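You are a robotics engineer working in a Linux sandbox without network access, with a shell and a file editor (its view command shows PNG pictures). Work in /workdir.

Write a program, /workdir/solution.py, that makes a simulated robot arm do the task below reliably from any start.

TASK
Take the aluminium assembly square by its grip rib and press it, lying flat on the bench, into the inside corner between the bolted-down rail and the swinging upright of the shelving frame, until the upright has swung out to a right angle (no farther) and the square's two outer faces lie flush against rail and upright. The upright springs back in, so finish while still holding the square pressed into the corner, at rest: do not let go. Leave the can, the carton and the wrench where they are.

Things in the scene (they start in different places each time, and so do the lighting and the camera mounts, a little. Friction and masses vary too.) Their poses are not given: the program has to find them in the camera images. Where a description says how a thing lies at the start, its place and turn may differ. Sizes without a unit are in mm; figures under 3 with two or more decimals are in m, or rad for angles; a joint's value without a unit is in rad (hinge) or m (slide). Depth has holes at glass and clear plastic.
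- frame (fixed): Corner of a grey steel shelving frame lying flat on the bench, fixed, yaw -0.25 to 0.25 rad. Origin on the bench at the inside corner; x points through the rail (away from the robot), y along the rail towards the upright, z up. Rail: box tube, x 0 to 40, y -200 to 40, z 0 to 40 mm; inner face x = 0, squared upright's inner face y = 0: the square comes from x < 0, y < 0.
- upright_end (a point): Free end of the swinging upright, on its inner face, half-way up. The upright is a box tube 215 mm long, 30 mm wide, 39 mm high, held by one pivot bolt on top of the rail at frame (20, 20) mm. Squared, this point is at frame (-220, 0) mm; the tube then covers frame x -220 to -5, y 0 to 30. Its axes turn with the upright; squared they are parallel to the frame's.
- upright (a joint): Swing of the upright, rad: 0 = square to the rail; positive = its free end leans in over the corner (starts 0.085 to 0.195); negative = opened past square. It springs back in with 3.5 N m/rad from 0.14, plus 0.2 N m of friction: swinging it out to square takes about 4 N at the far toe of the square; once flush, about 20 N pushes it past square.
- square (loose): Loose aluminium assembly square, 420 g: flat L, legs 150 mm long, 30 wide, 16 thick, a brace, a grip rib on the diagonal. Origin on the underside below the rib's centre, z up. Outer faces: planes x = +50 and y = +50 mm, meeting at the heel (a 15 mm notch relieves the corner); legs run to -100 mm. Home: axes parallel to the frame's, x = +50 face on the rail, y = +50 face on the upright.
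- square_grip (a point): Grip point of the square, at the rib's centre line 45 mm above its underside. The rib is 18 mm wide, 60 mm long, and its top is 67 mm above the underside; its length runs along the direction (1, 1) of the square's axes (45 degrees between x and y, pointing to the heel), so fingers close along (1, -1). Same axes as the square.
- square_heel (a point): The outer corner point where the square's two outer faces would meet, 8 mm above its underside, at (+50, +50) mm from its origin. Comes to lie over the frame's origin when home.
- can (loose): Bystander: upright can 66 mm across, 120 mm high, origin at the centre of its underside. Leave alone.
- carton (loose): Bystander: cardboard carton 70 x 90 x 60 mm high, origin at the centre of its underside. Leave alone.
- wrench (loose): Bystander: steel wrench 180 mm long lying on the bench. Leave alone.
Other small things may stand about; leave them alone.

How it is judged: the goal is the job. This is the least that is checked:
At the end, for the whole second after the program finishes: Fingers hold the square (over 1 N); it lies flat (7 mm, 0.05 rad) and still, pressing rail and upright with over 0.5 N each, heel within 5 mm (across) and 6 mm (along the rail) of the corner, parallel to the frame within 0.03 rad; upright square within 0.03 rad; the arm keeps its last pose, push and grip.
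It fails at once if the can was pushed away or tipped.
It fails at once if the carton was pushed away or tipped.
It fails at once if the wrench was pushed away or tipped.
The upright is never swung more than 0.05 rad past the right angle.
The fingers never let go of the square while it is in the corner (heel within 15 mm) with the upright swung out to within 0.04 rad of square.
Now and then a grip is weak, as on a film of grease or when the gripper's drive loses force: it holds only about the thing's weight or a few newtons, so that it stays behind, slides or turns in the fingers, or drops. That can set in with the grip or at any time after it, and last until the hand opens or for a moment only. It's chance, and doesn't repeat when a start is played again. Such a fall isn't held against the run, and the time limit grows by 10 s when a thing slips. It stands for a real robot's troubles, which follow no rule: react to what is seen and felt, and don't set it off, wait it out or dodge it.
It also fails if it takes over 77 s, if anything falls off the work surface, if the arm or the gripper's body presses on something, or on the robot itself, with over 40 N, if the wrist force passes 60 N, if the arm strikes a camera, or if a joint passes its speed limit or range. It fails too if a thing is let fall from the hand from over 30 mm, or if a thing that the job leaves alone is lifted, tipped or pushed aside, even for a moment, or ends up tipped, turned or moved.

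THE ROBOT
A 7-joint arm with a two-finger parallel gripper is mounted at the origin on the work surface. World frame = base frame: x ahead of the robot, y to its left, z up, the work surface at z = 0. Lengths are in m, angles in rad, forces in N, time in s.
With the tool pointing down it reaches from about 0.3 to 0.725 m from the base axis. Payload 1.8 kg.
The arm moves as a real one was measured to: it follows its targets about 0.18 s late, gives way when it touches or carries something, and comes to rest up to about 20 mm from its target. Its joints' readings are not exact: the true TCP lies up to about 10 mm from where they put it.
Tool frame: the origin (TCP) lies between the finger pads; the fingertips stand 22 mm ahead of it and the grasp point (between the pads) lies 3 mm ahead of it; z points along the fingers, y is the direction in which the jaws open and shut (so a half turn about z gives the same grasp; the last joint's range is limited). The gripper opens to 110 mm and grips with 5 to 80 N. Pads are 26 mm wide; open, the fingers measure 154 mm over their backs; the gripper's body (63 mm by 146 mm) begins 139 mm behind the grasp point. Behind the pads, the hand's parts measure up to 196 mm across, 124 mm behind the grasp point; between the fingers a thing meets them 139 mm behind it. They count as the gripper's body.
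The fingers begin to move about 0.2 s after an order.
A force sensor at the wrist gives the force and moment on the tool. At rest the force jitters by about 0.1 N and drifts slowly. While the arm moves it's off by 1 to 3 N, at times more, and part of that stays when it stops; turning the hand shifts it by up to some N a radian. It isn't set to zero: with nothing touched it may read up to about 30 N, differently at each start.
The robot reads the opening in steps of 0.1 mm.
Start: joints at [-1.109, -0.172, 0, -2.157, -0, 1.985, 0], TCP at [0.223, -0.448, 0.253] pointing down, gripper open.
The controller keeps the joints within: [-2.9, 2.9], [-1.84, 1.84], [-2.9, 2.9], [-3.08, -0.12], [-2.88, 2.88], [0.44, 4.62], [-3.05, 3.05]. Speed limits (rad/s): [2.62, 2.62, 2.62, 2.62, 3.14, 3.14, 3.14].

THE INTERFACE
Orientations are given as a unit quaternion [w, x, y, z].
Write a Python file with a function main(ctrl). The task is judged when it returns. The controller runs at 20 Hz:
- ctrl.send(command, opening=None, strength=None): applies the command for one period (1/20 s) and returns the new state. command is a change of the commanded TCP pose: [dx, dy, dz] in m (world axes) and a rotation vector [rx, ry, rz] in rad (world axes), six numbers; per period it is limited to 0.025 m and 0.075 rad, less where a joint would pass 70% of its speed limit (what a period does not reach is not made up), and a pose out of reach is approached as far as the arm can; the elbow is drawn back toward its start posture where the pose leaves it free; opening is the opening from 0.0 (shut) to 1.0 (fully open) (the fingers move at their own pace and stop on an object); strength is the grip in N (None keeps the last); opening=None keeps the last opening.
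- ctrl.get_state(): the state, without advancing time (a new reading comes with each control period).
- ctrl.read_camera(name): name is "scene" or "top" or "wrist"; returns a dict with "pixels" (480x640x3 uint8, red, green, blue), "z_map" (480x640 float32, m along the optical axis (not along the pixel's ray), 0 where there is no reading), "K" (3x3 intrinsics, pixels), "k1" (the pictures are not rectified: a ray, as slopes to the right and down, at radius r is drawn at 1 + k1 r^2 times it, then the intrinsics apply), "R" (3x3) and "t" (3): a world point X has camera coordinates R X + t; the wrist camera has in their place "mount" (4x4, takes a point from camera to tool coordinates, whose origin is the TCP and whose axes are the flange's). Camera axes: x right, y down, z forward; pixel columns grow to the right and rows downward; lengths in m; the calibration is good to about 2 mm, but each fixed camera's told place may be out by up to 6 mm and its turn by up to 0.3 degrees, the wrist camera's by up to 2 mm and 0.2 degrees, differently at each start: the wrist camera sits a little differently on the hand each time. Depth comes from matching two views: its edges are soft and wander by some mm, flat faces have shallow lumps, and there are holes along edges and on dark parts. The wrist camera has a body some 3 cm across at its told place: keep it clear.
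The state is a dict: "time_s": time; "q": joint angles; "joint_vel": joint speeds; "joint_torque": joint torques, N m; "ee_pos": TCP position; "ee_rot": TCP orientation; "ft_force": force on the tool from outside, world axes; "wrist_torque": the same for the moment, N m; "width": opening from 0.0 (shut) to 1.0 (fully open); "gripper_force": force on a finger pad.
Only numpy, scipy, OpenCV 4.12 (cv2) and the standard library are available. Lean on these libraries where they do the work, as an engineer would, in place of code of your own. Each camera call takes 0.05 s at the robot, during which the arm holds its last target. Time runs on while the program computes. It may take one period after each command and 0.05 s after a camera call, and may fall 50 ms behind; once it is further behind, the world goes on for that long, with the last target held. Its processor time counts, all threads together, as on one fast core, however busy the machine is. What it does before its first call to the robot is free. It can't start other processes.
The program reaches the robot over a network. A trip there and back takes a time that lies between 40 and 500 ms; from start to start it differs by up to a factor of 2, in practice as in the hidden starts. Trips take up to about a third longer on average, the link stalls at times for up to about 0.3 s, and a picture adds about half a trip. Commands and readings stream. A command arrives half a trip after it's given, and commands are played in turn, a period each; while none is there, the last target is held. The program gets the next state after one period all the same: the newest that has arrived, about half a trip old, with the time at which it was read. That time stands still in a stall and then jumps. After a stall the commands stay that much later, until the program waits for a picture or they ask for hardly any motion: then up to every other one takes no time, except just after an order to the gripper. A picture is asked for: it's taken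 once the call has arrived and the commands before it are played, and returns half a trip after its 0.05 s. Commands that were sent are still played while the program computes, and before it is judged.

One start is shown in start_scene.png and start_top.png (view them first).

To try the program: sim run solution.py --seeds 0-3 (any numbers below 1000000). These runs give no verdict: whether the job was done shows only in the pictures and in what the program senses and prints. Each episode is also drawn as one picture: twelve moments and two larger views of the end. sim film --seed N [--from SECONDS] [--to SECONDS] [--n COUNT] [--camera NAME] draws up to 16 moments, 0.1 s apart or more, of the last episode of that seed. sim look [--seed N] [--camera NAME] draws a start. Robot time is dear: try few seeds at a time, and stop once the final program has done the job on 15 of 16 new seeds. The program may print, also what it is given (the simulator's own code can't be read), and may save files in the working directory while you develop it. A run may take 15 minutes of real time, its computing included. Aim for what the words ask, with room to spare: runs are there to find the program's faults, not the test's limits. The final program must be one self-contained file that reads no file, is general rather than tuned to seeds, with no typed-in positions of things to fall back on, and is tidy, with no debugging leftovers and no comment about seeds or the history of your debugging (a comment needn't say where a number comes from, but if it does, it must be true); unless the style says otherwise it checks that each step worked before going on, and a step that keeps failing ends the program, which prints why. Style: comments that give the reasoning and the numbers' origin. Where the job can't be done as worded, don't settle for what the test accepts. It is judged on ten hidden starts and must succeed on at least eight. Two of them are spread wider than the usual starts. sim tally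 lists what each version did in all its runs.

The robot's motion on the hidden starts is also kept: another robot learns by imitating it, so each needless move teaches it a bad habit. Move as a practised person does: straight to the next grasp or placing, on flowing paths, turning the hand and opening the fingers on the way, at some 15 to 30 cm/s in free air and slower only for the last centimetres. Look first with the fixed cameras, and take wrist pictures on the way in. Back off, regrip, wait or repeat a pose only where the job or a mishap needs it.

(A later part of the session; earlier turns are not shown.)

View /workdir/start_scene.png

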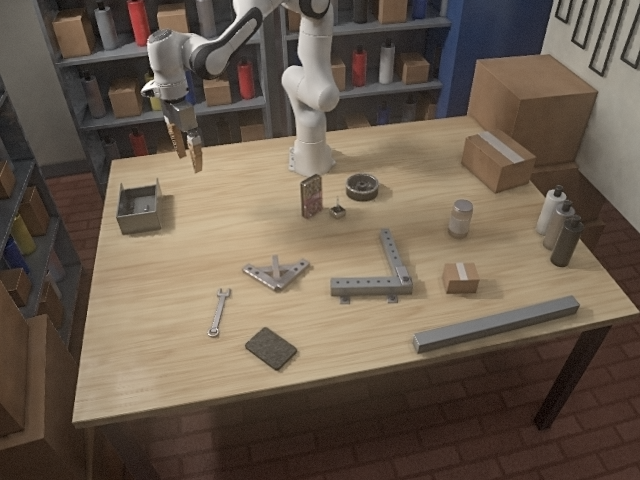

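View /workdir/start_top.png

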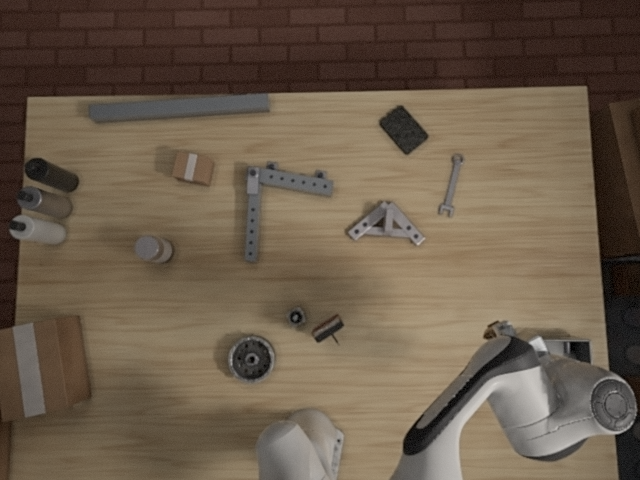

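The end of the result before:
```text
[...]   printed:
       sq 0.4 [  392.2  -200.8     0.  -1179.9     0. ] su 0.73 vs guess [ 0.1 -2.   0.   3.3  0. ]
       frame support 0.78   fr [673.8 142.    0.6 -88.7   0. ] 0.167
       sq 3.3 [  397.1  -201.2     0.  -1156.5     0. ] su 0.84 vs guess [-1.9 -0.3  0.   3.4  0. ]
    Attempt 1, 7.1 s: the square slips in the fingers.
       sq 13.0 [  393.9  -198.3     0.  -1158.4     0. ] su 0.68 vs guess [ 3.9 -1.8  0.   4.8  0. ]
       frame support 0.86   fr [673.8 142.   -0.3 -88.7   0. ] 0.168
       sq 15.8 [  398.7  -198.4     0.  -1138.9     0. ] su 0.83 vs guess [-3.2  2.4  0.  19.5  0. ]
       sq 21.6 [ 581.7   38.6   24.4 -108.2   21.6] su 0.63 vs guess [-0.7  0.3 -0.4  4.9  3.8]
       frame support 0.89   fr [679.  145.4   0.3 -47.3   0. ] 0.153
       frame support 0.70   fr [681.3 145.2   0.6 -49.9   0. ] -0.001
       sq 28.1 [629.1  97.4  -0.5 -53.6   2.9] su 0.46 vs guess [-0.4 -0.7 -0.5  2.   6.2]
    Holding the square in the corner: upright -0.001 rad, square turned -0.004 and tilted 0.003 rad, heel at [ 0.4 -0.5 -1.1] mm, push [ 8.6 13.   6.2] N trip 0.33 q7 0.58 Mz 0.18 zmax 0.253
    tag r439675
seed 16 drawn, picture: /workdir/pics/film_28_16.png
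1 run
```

```bash
cd /workdir; python3 an.py r552502; cp v.png v4.png; cp v2.png v3.png; python3 an.py r439675
```

View /workdir/v.png

View /workdir/v2.png

View /workdir/v4.png

View /workdir/pics/film_25_13.png

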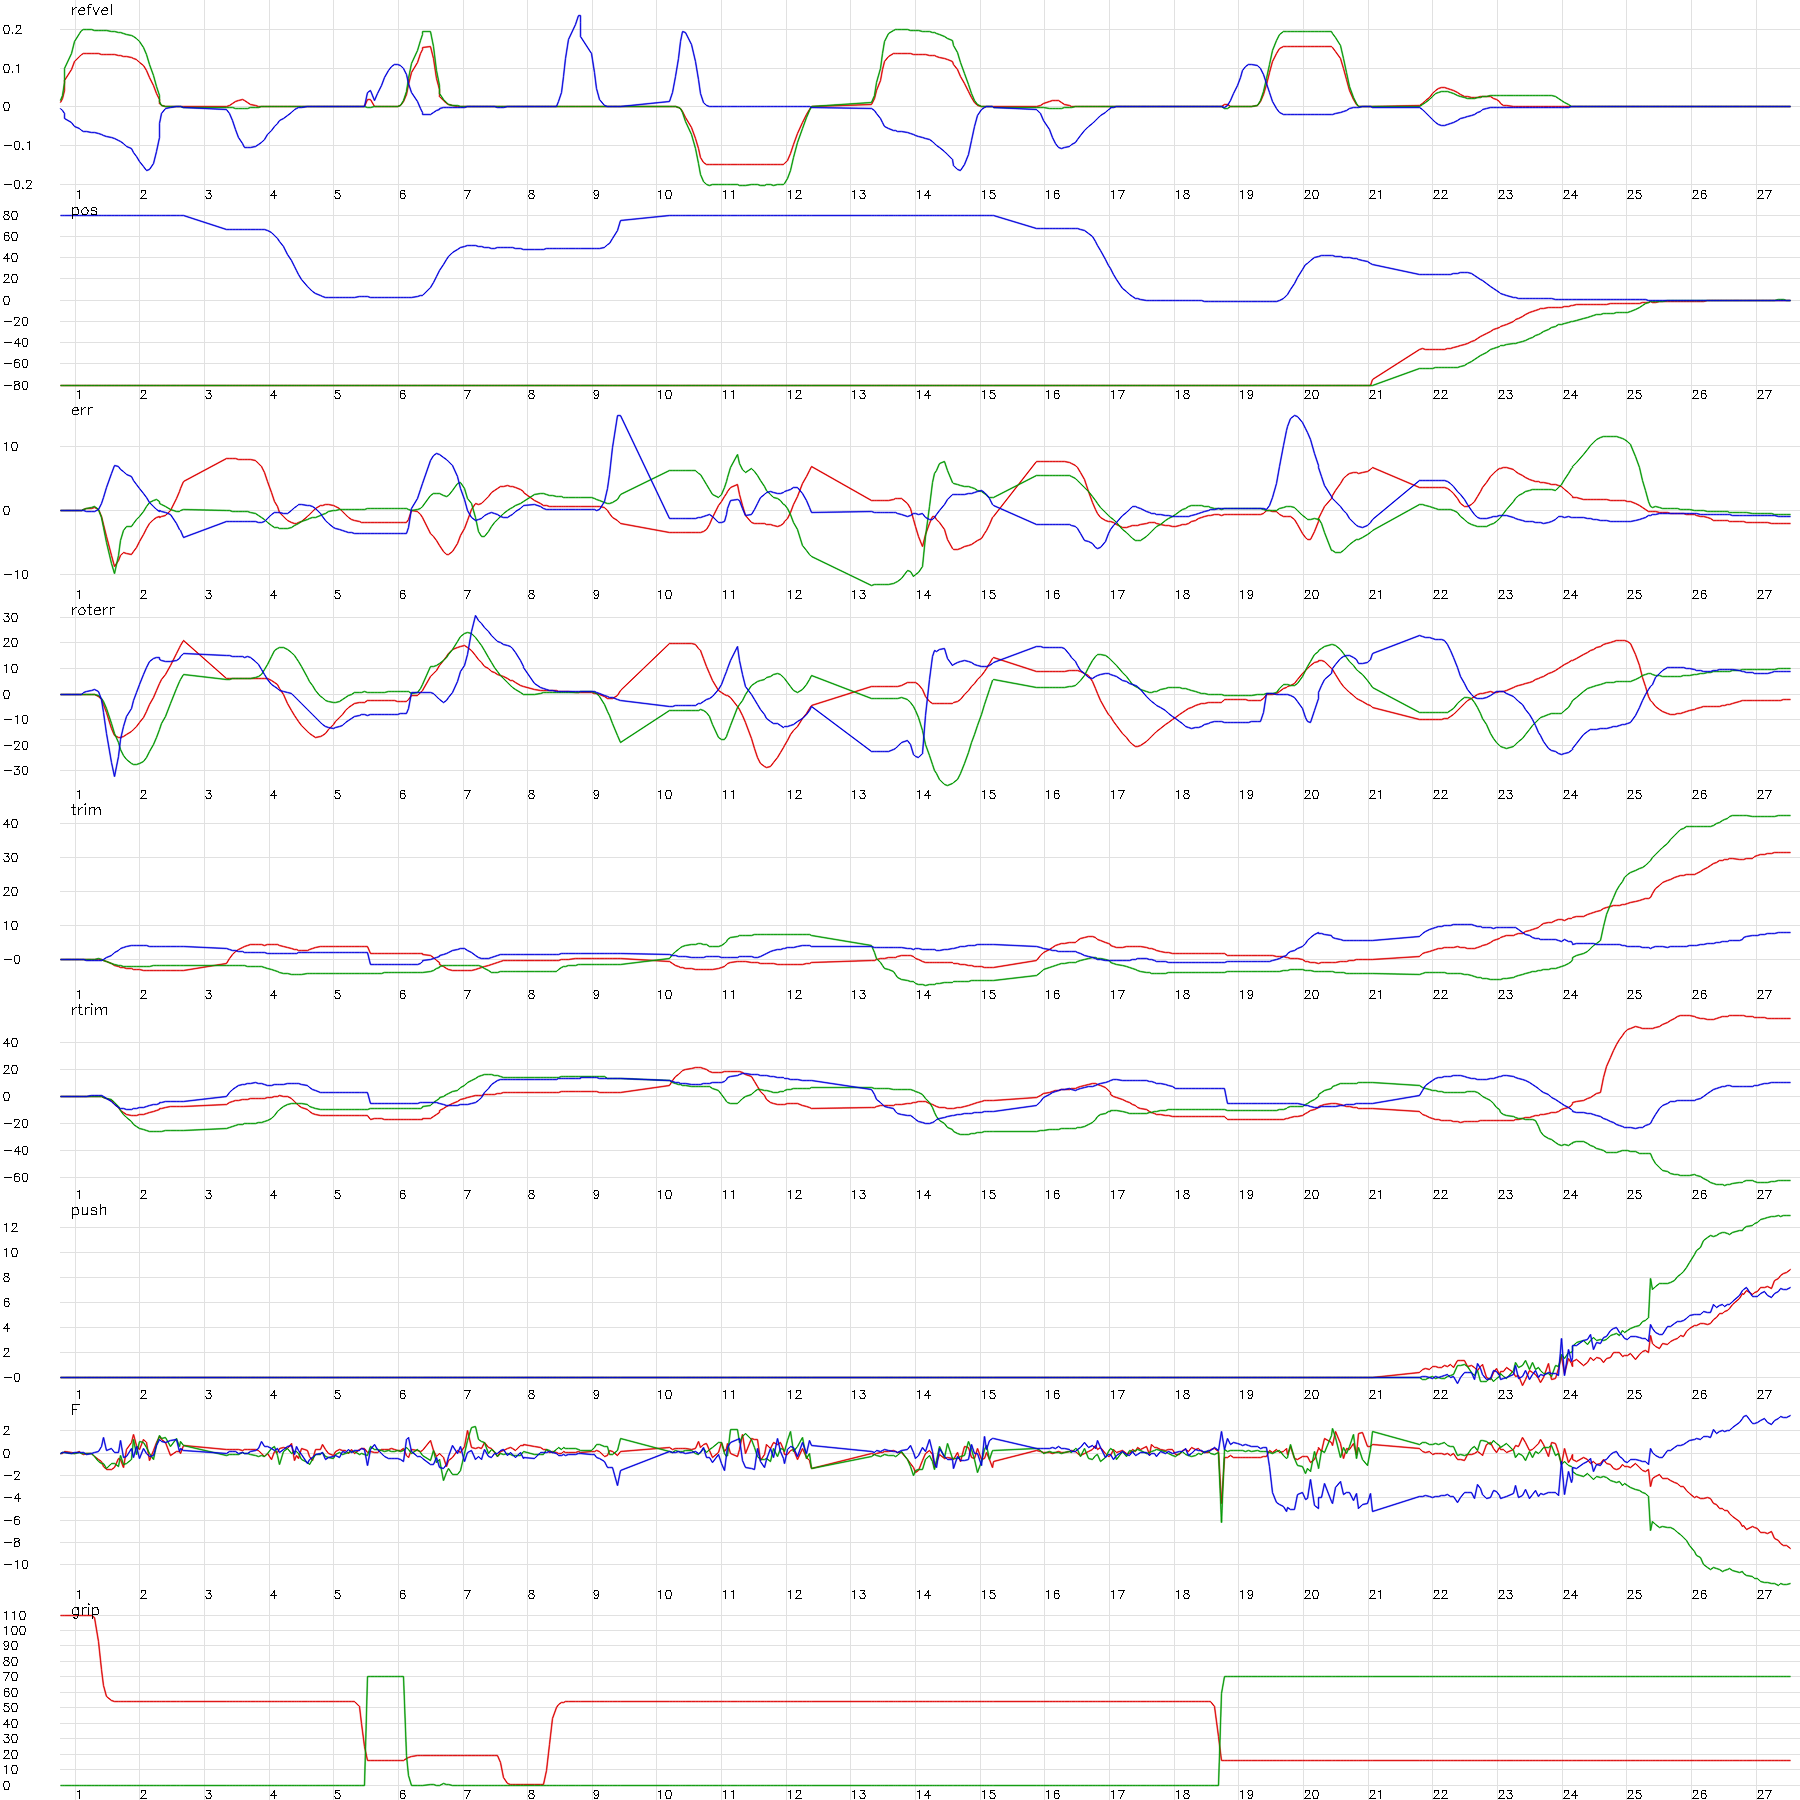

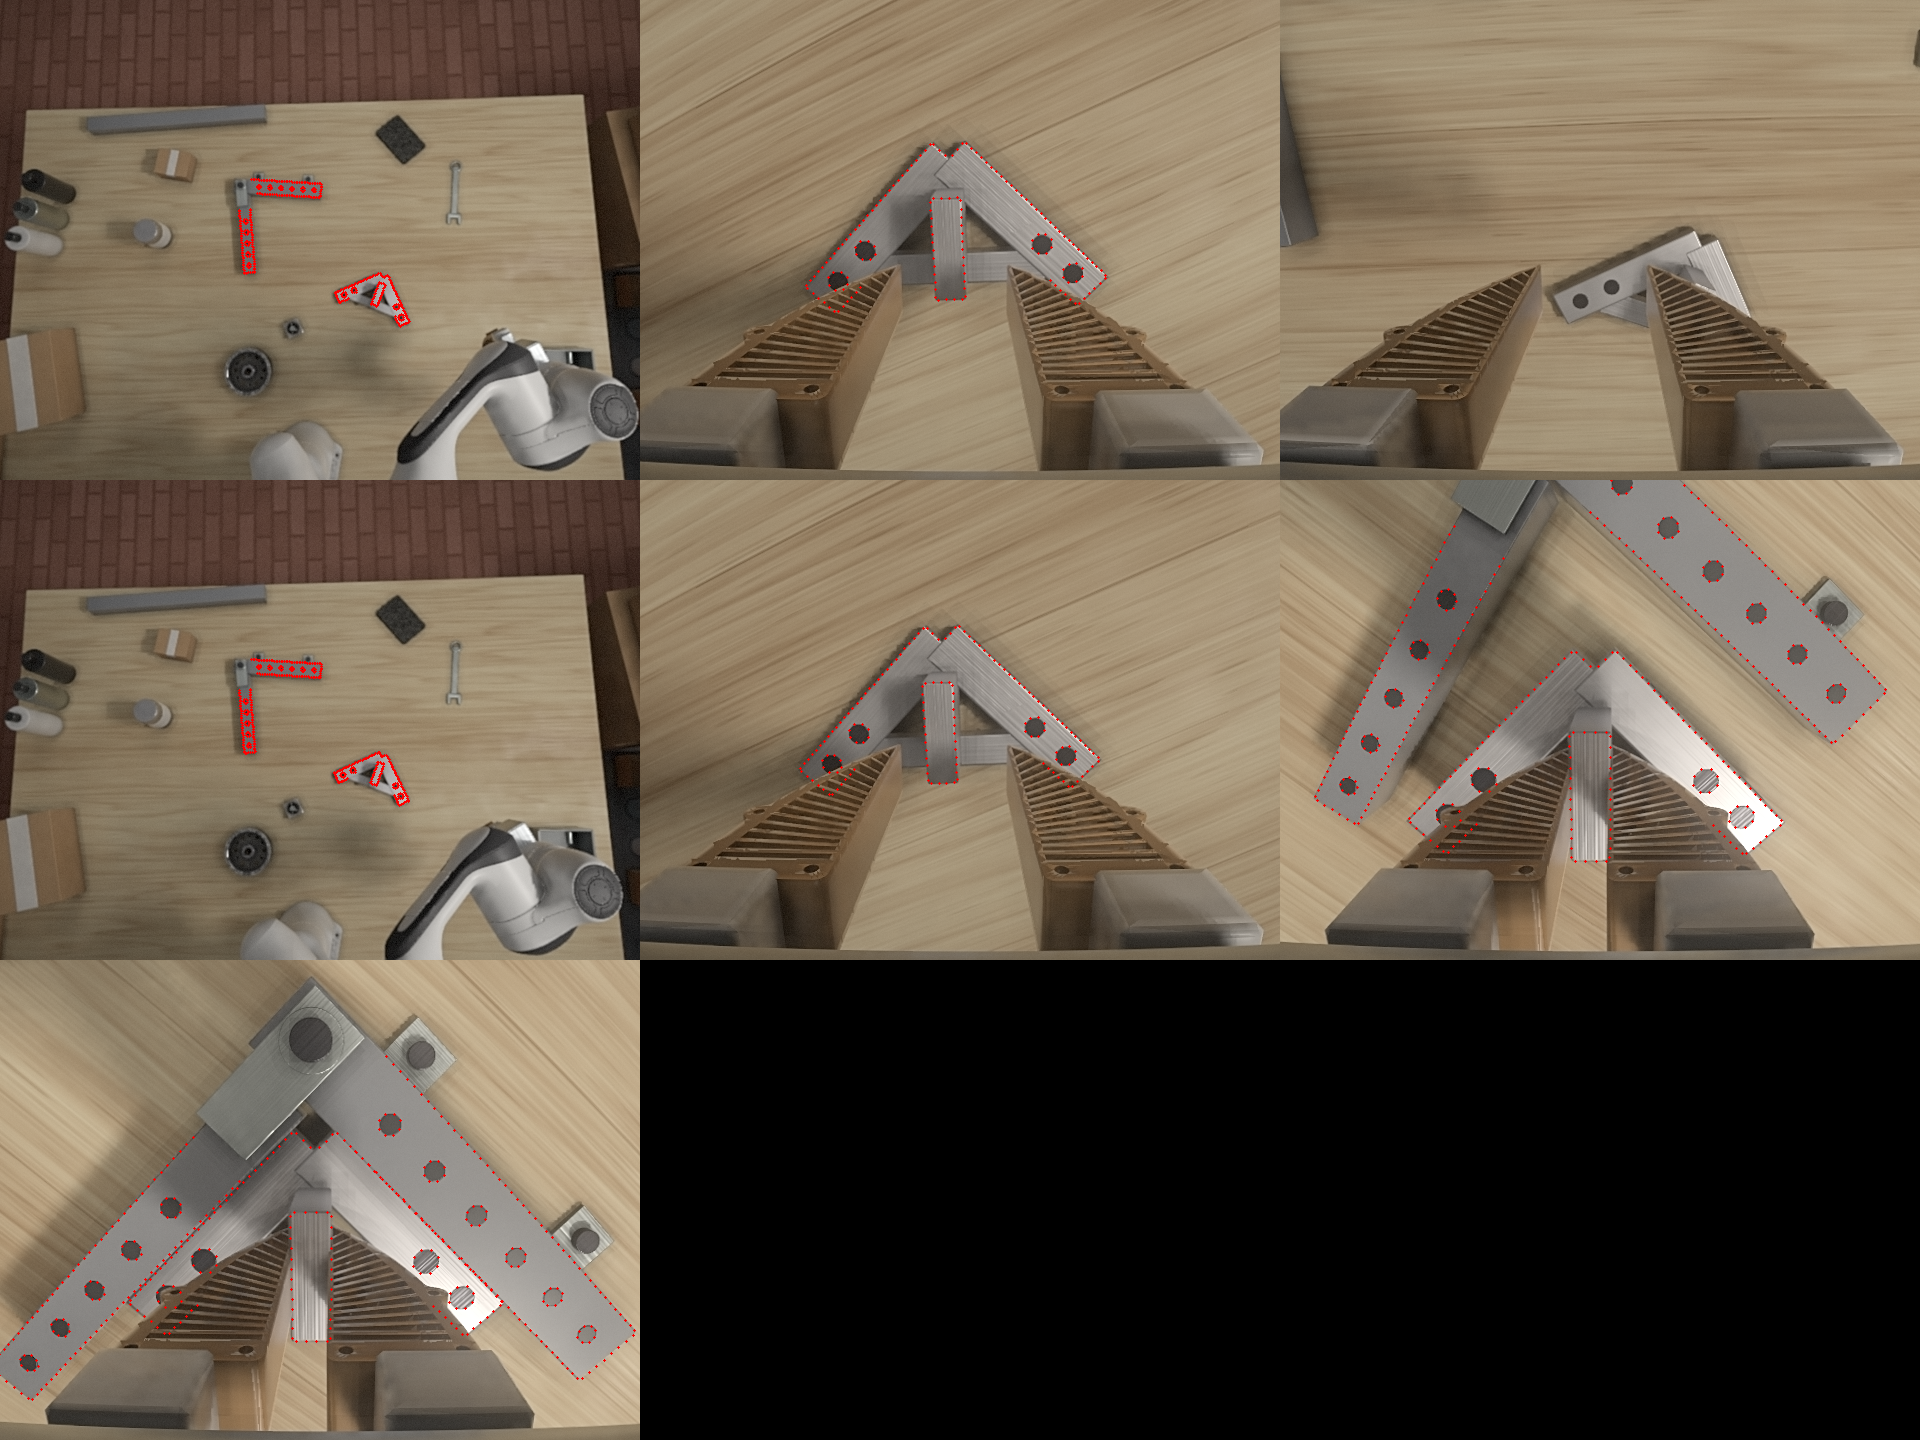

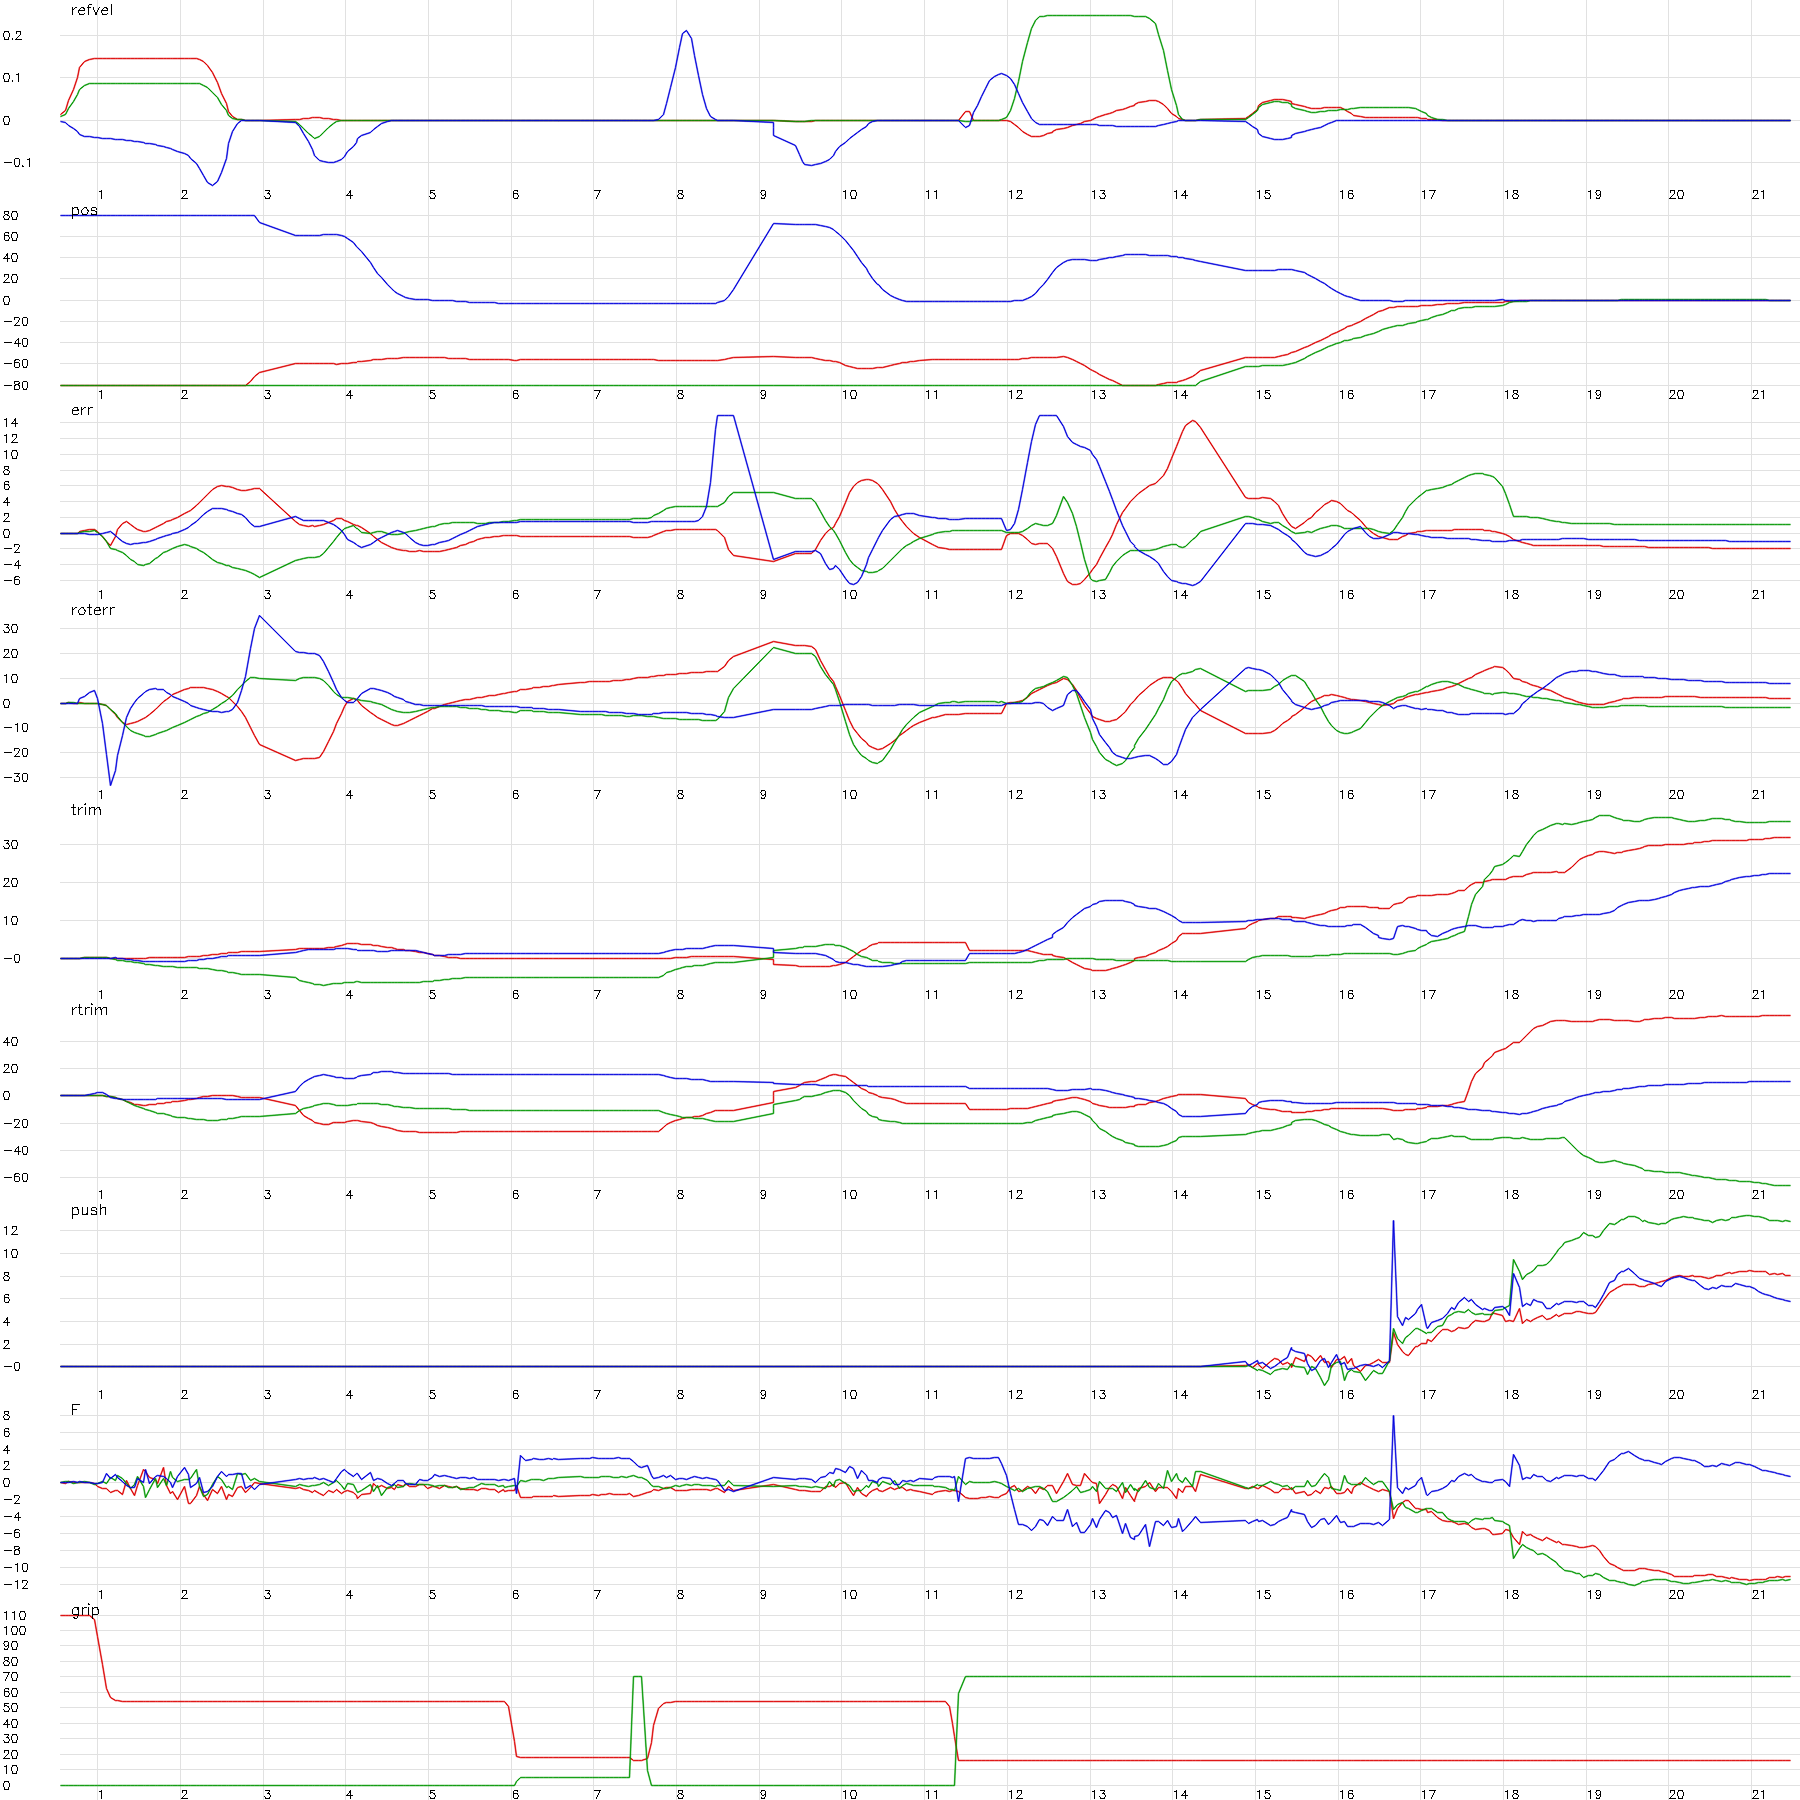

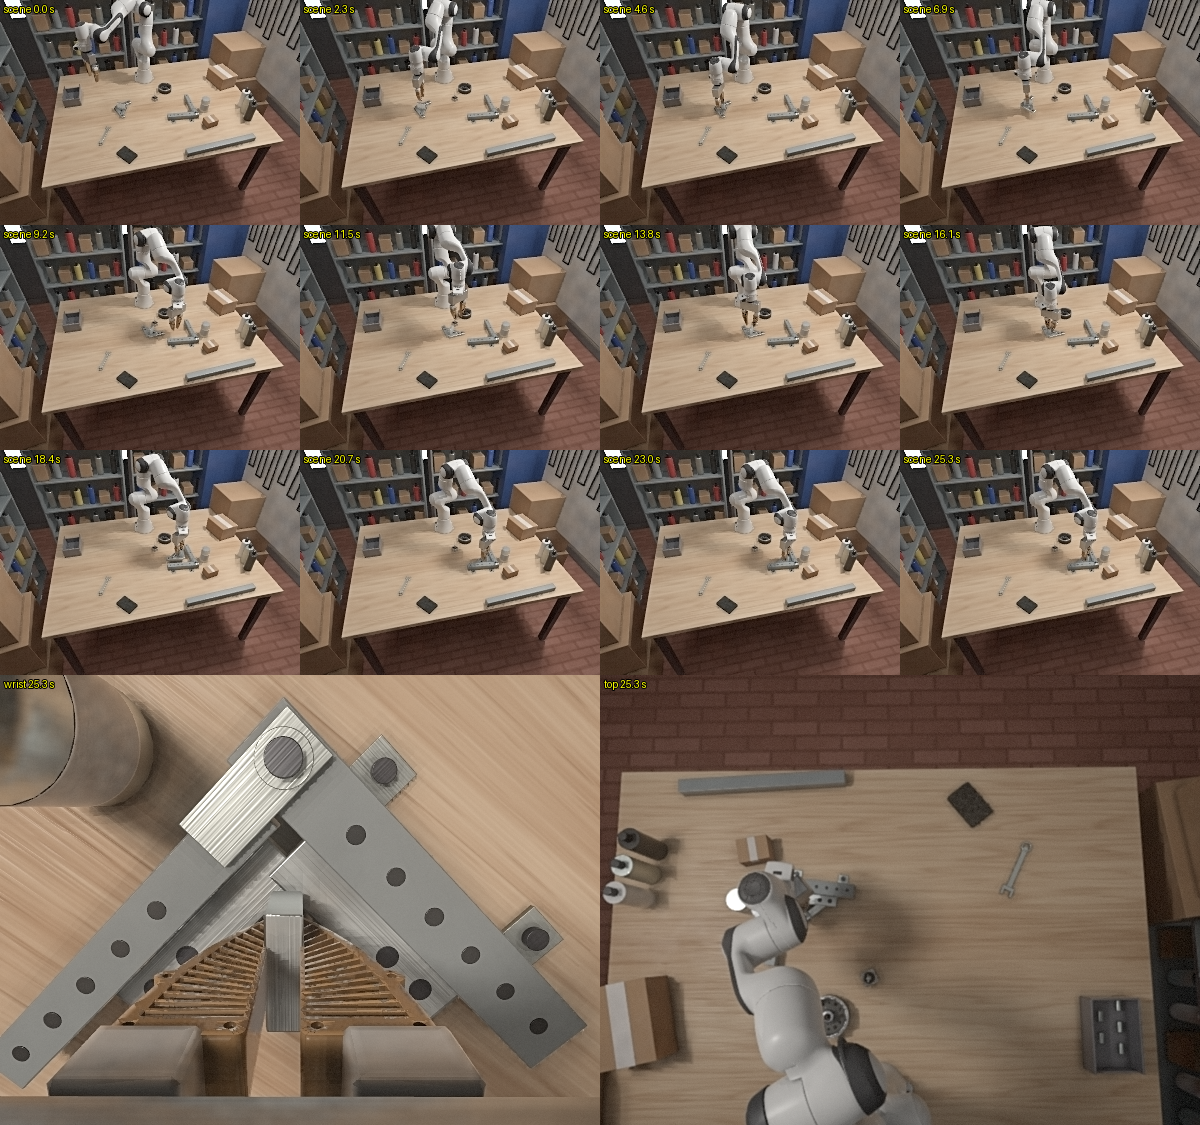

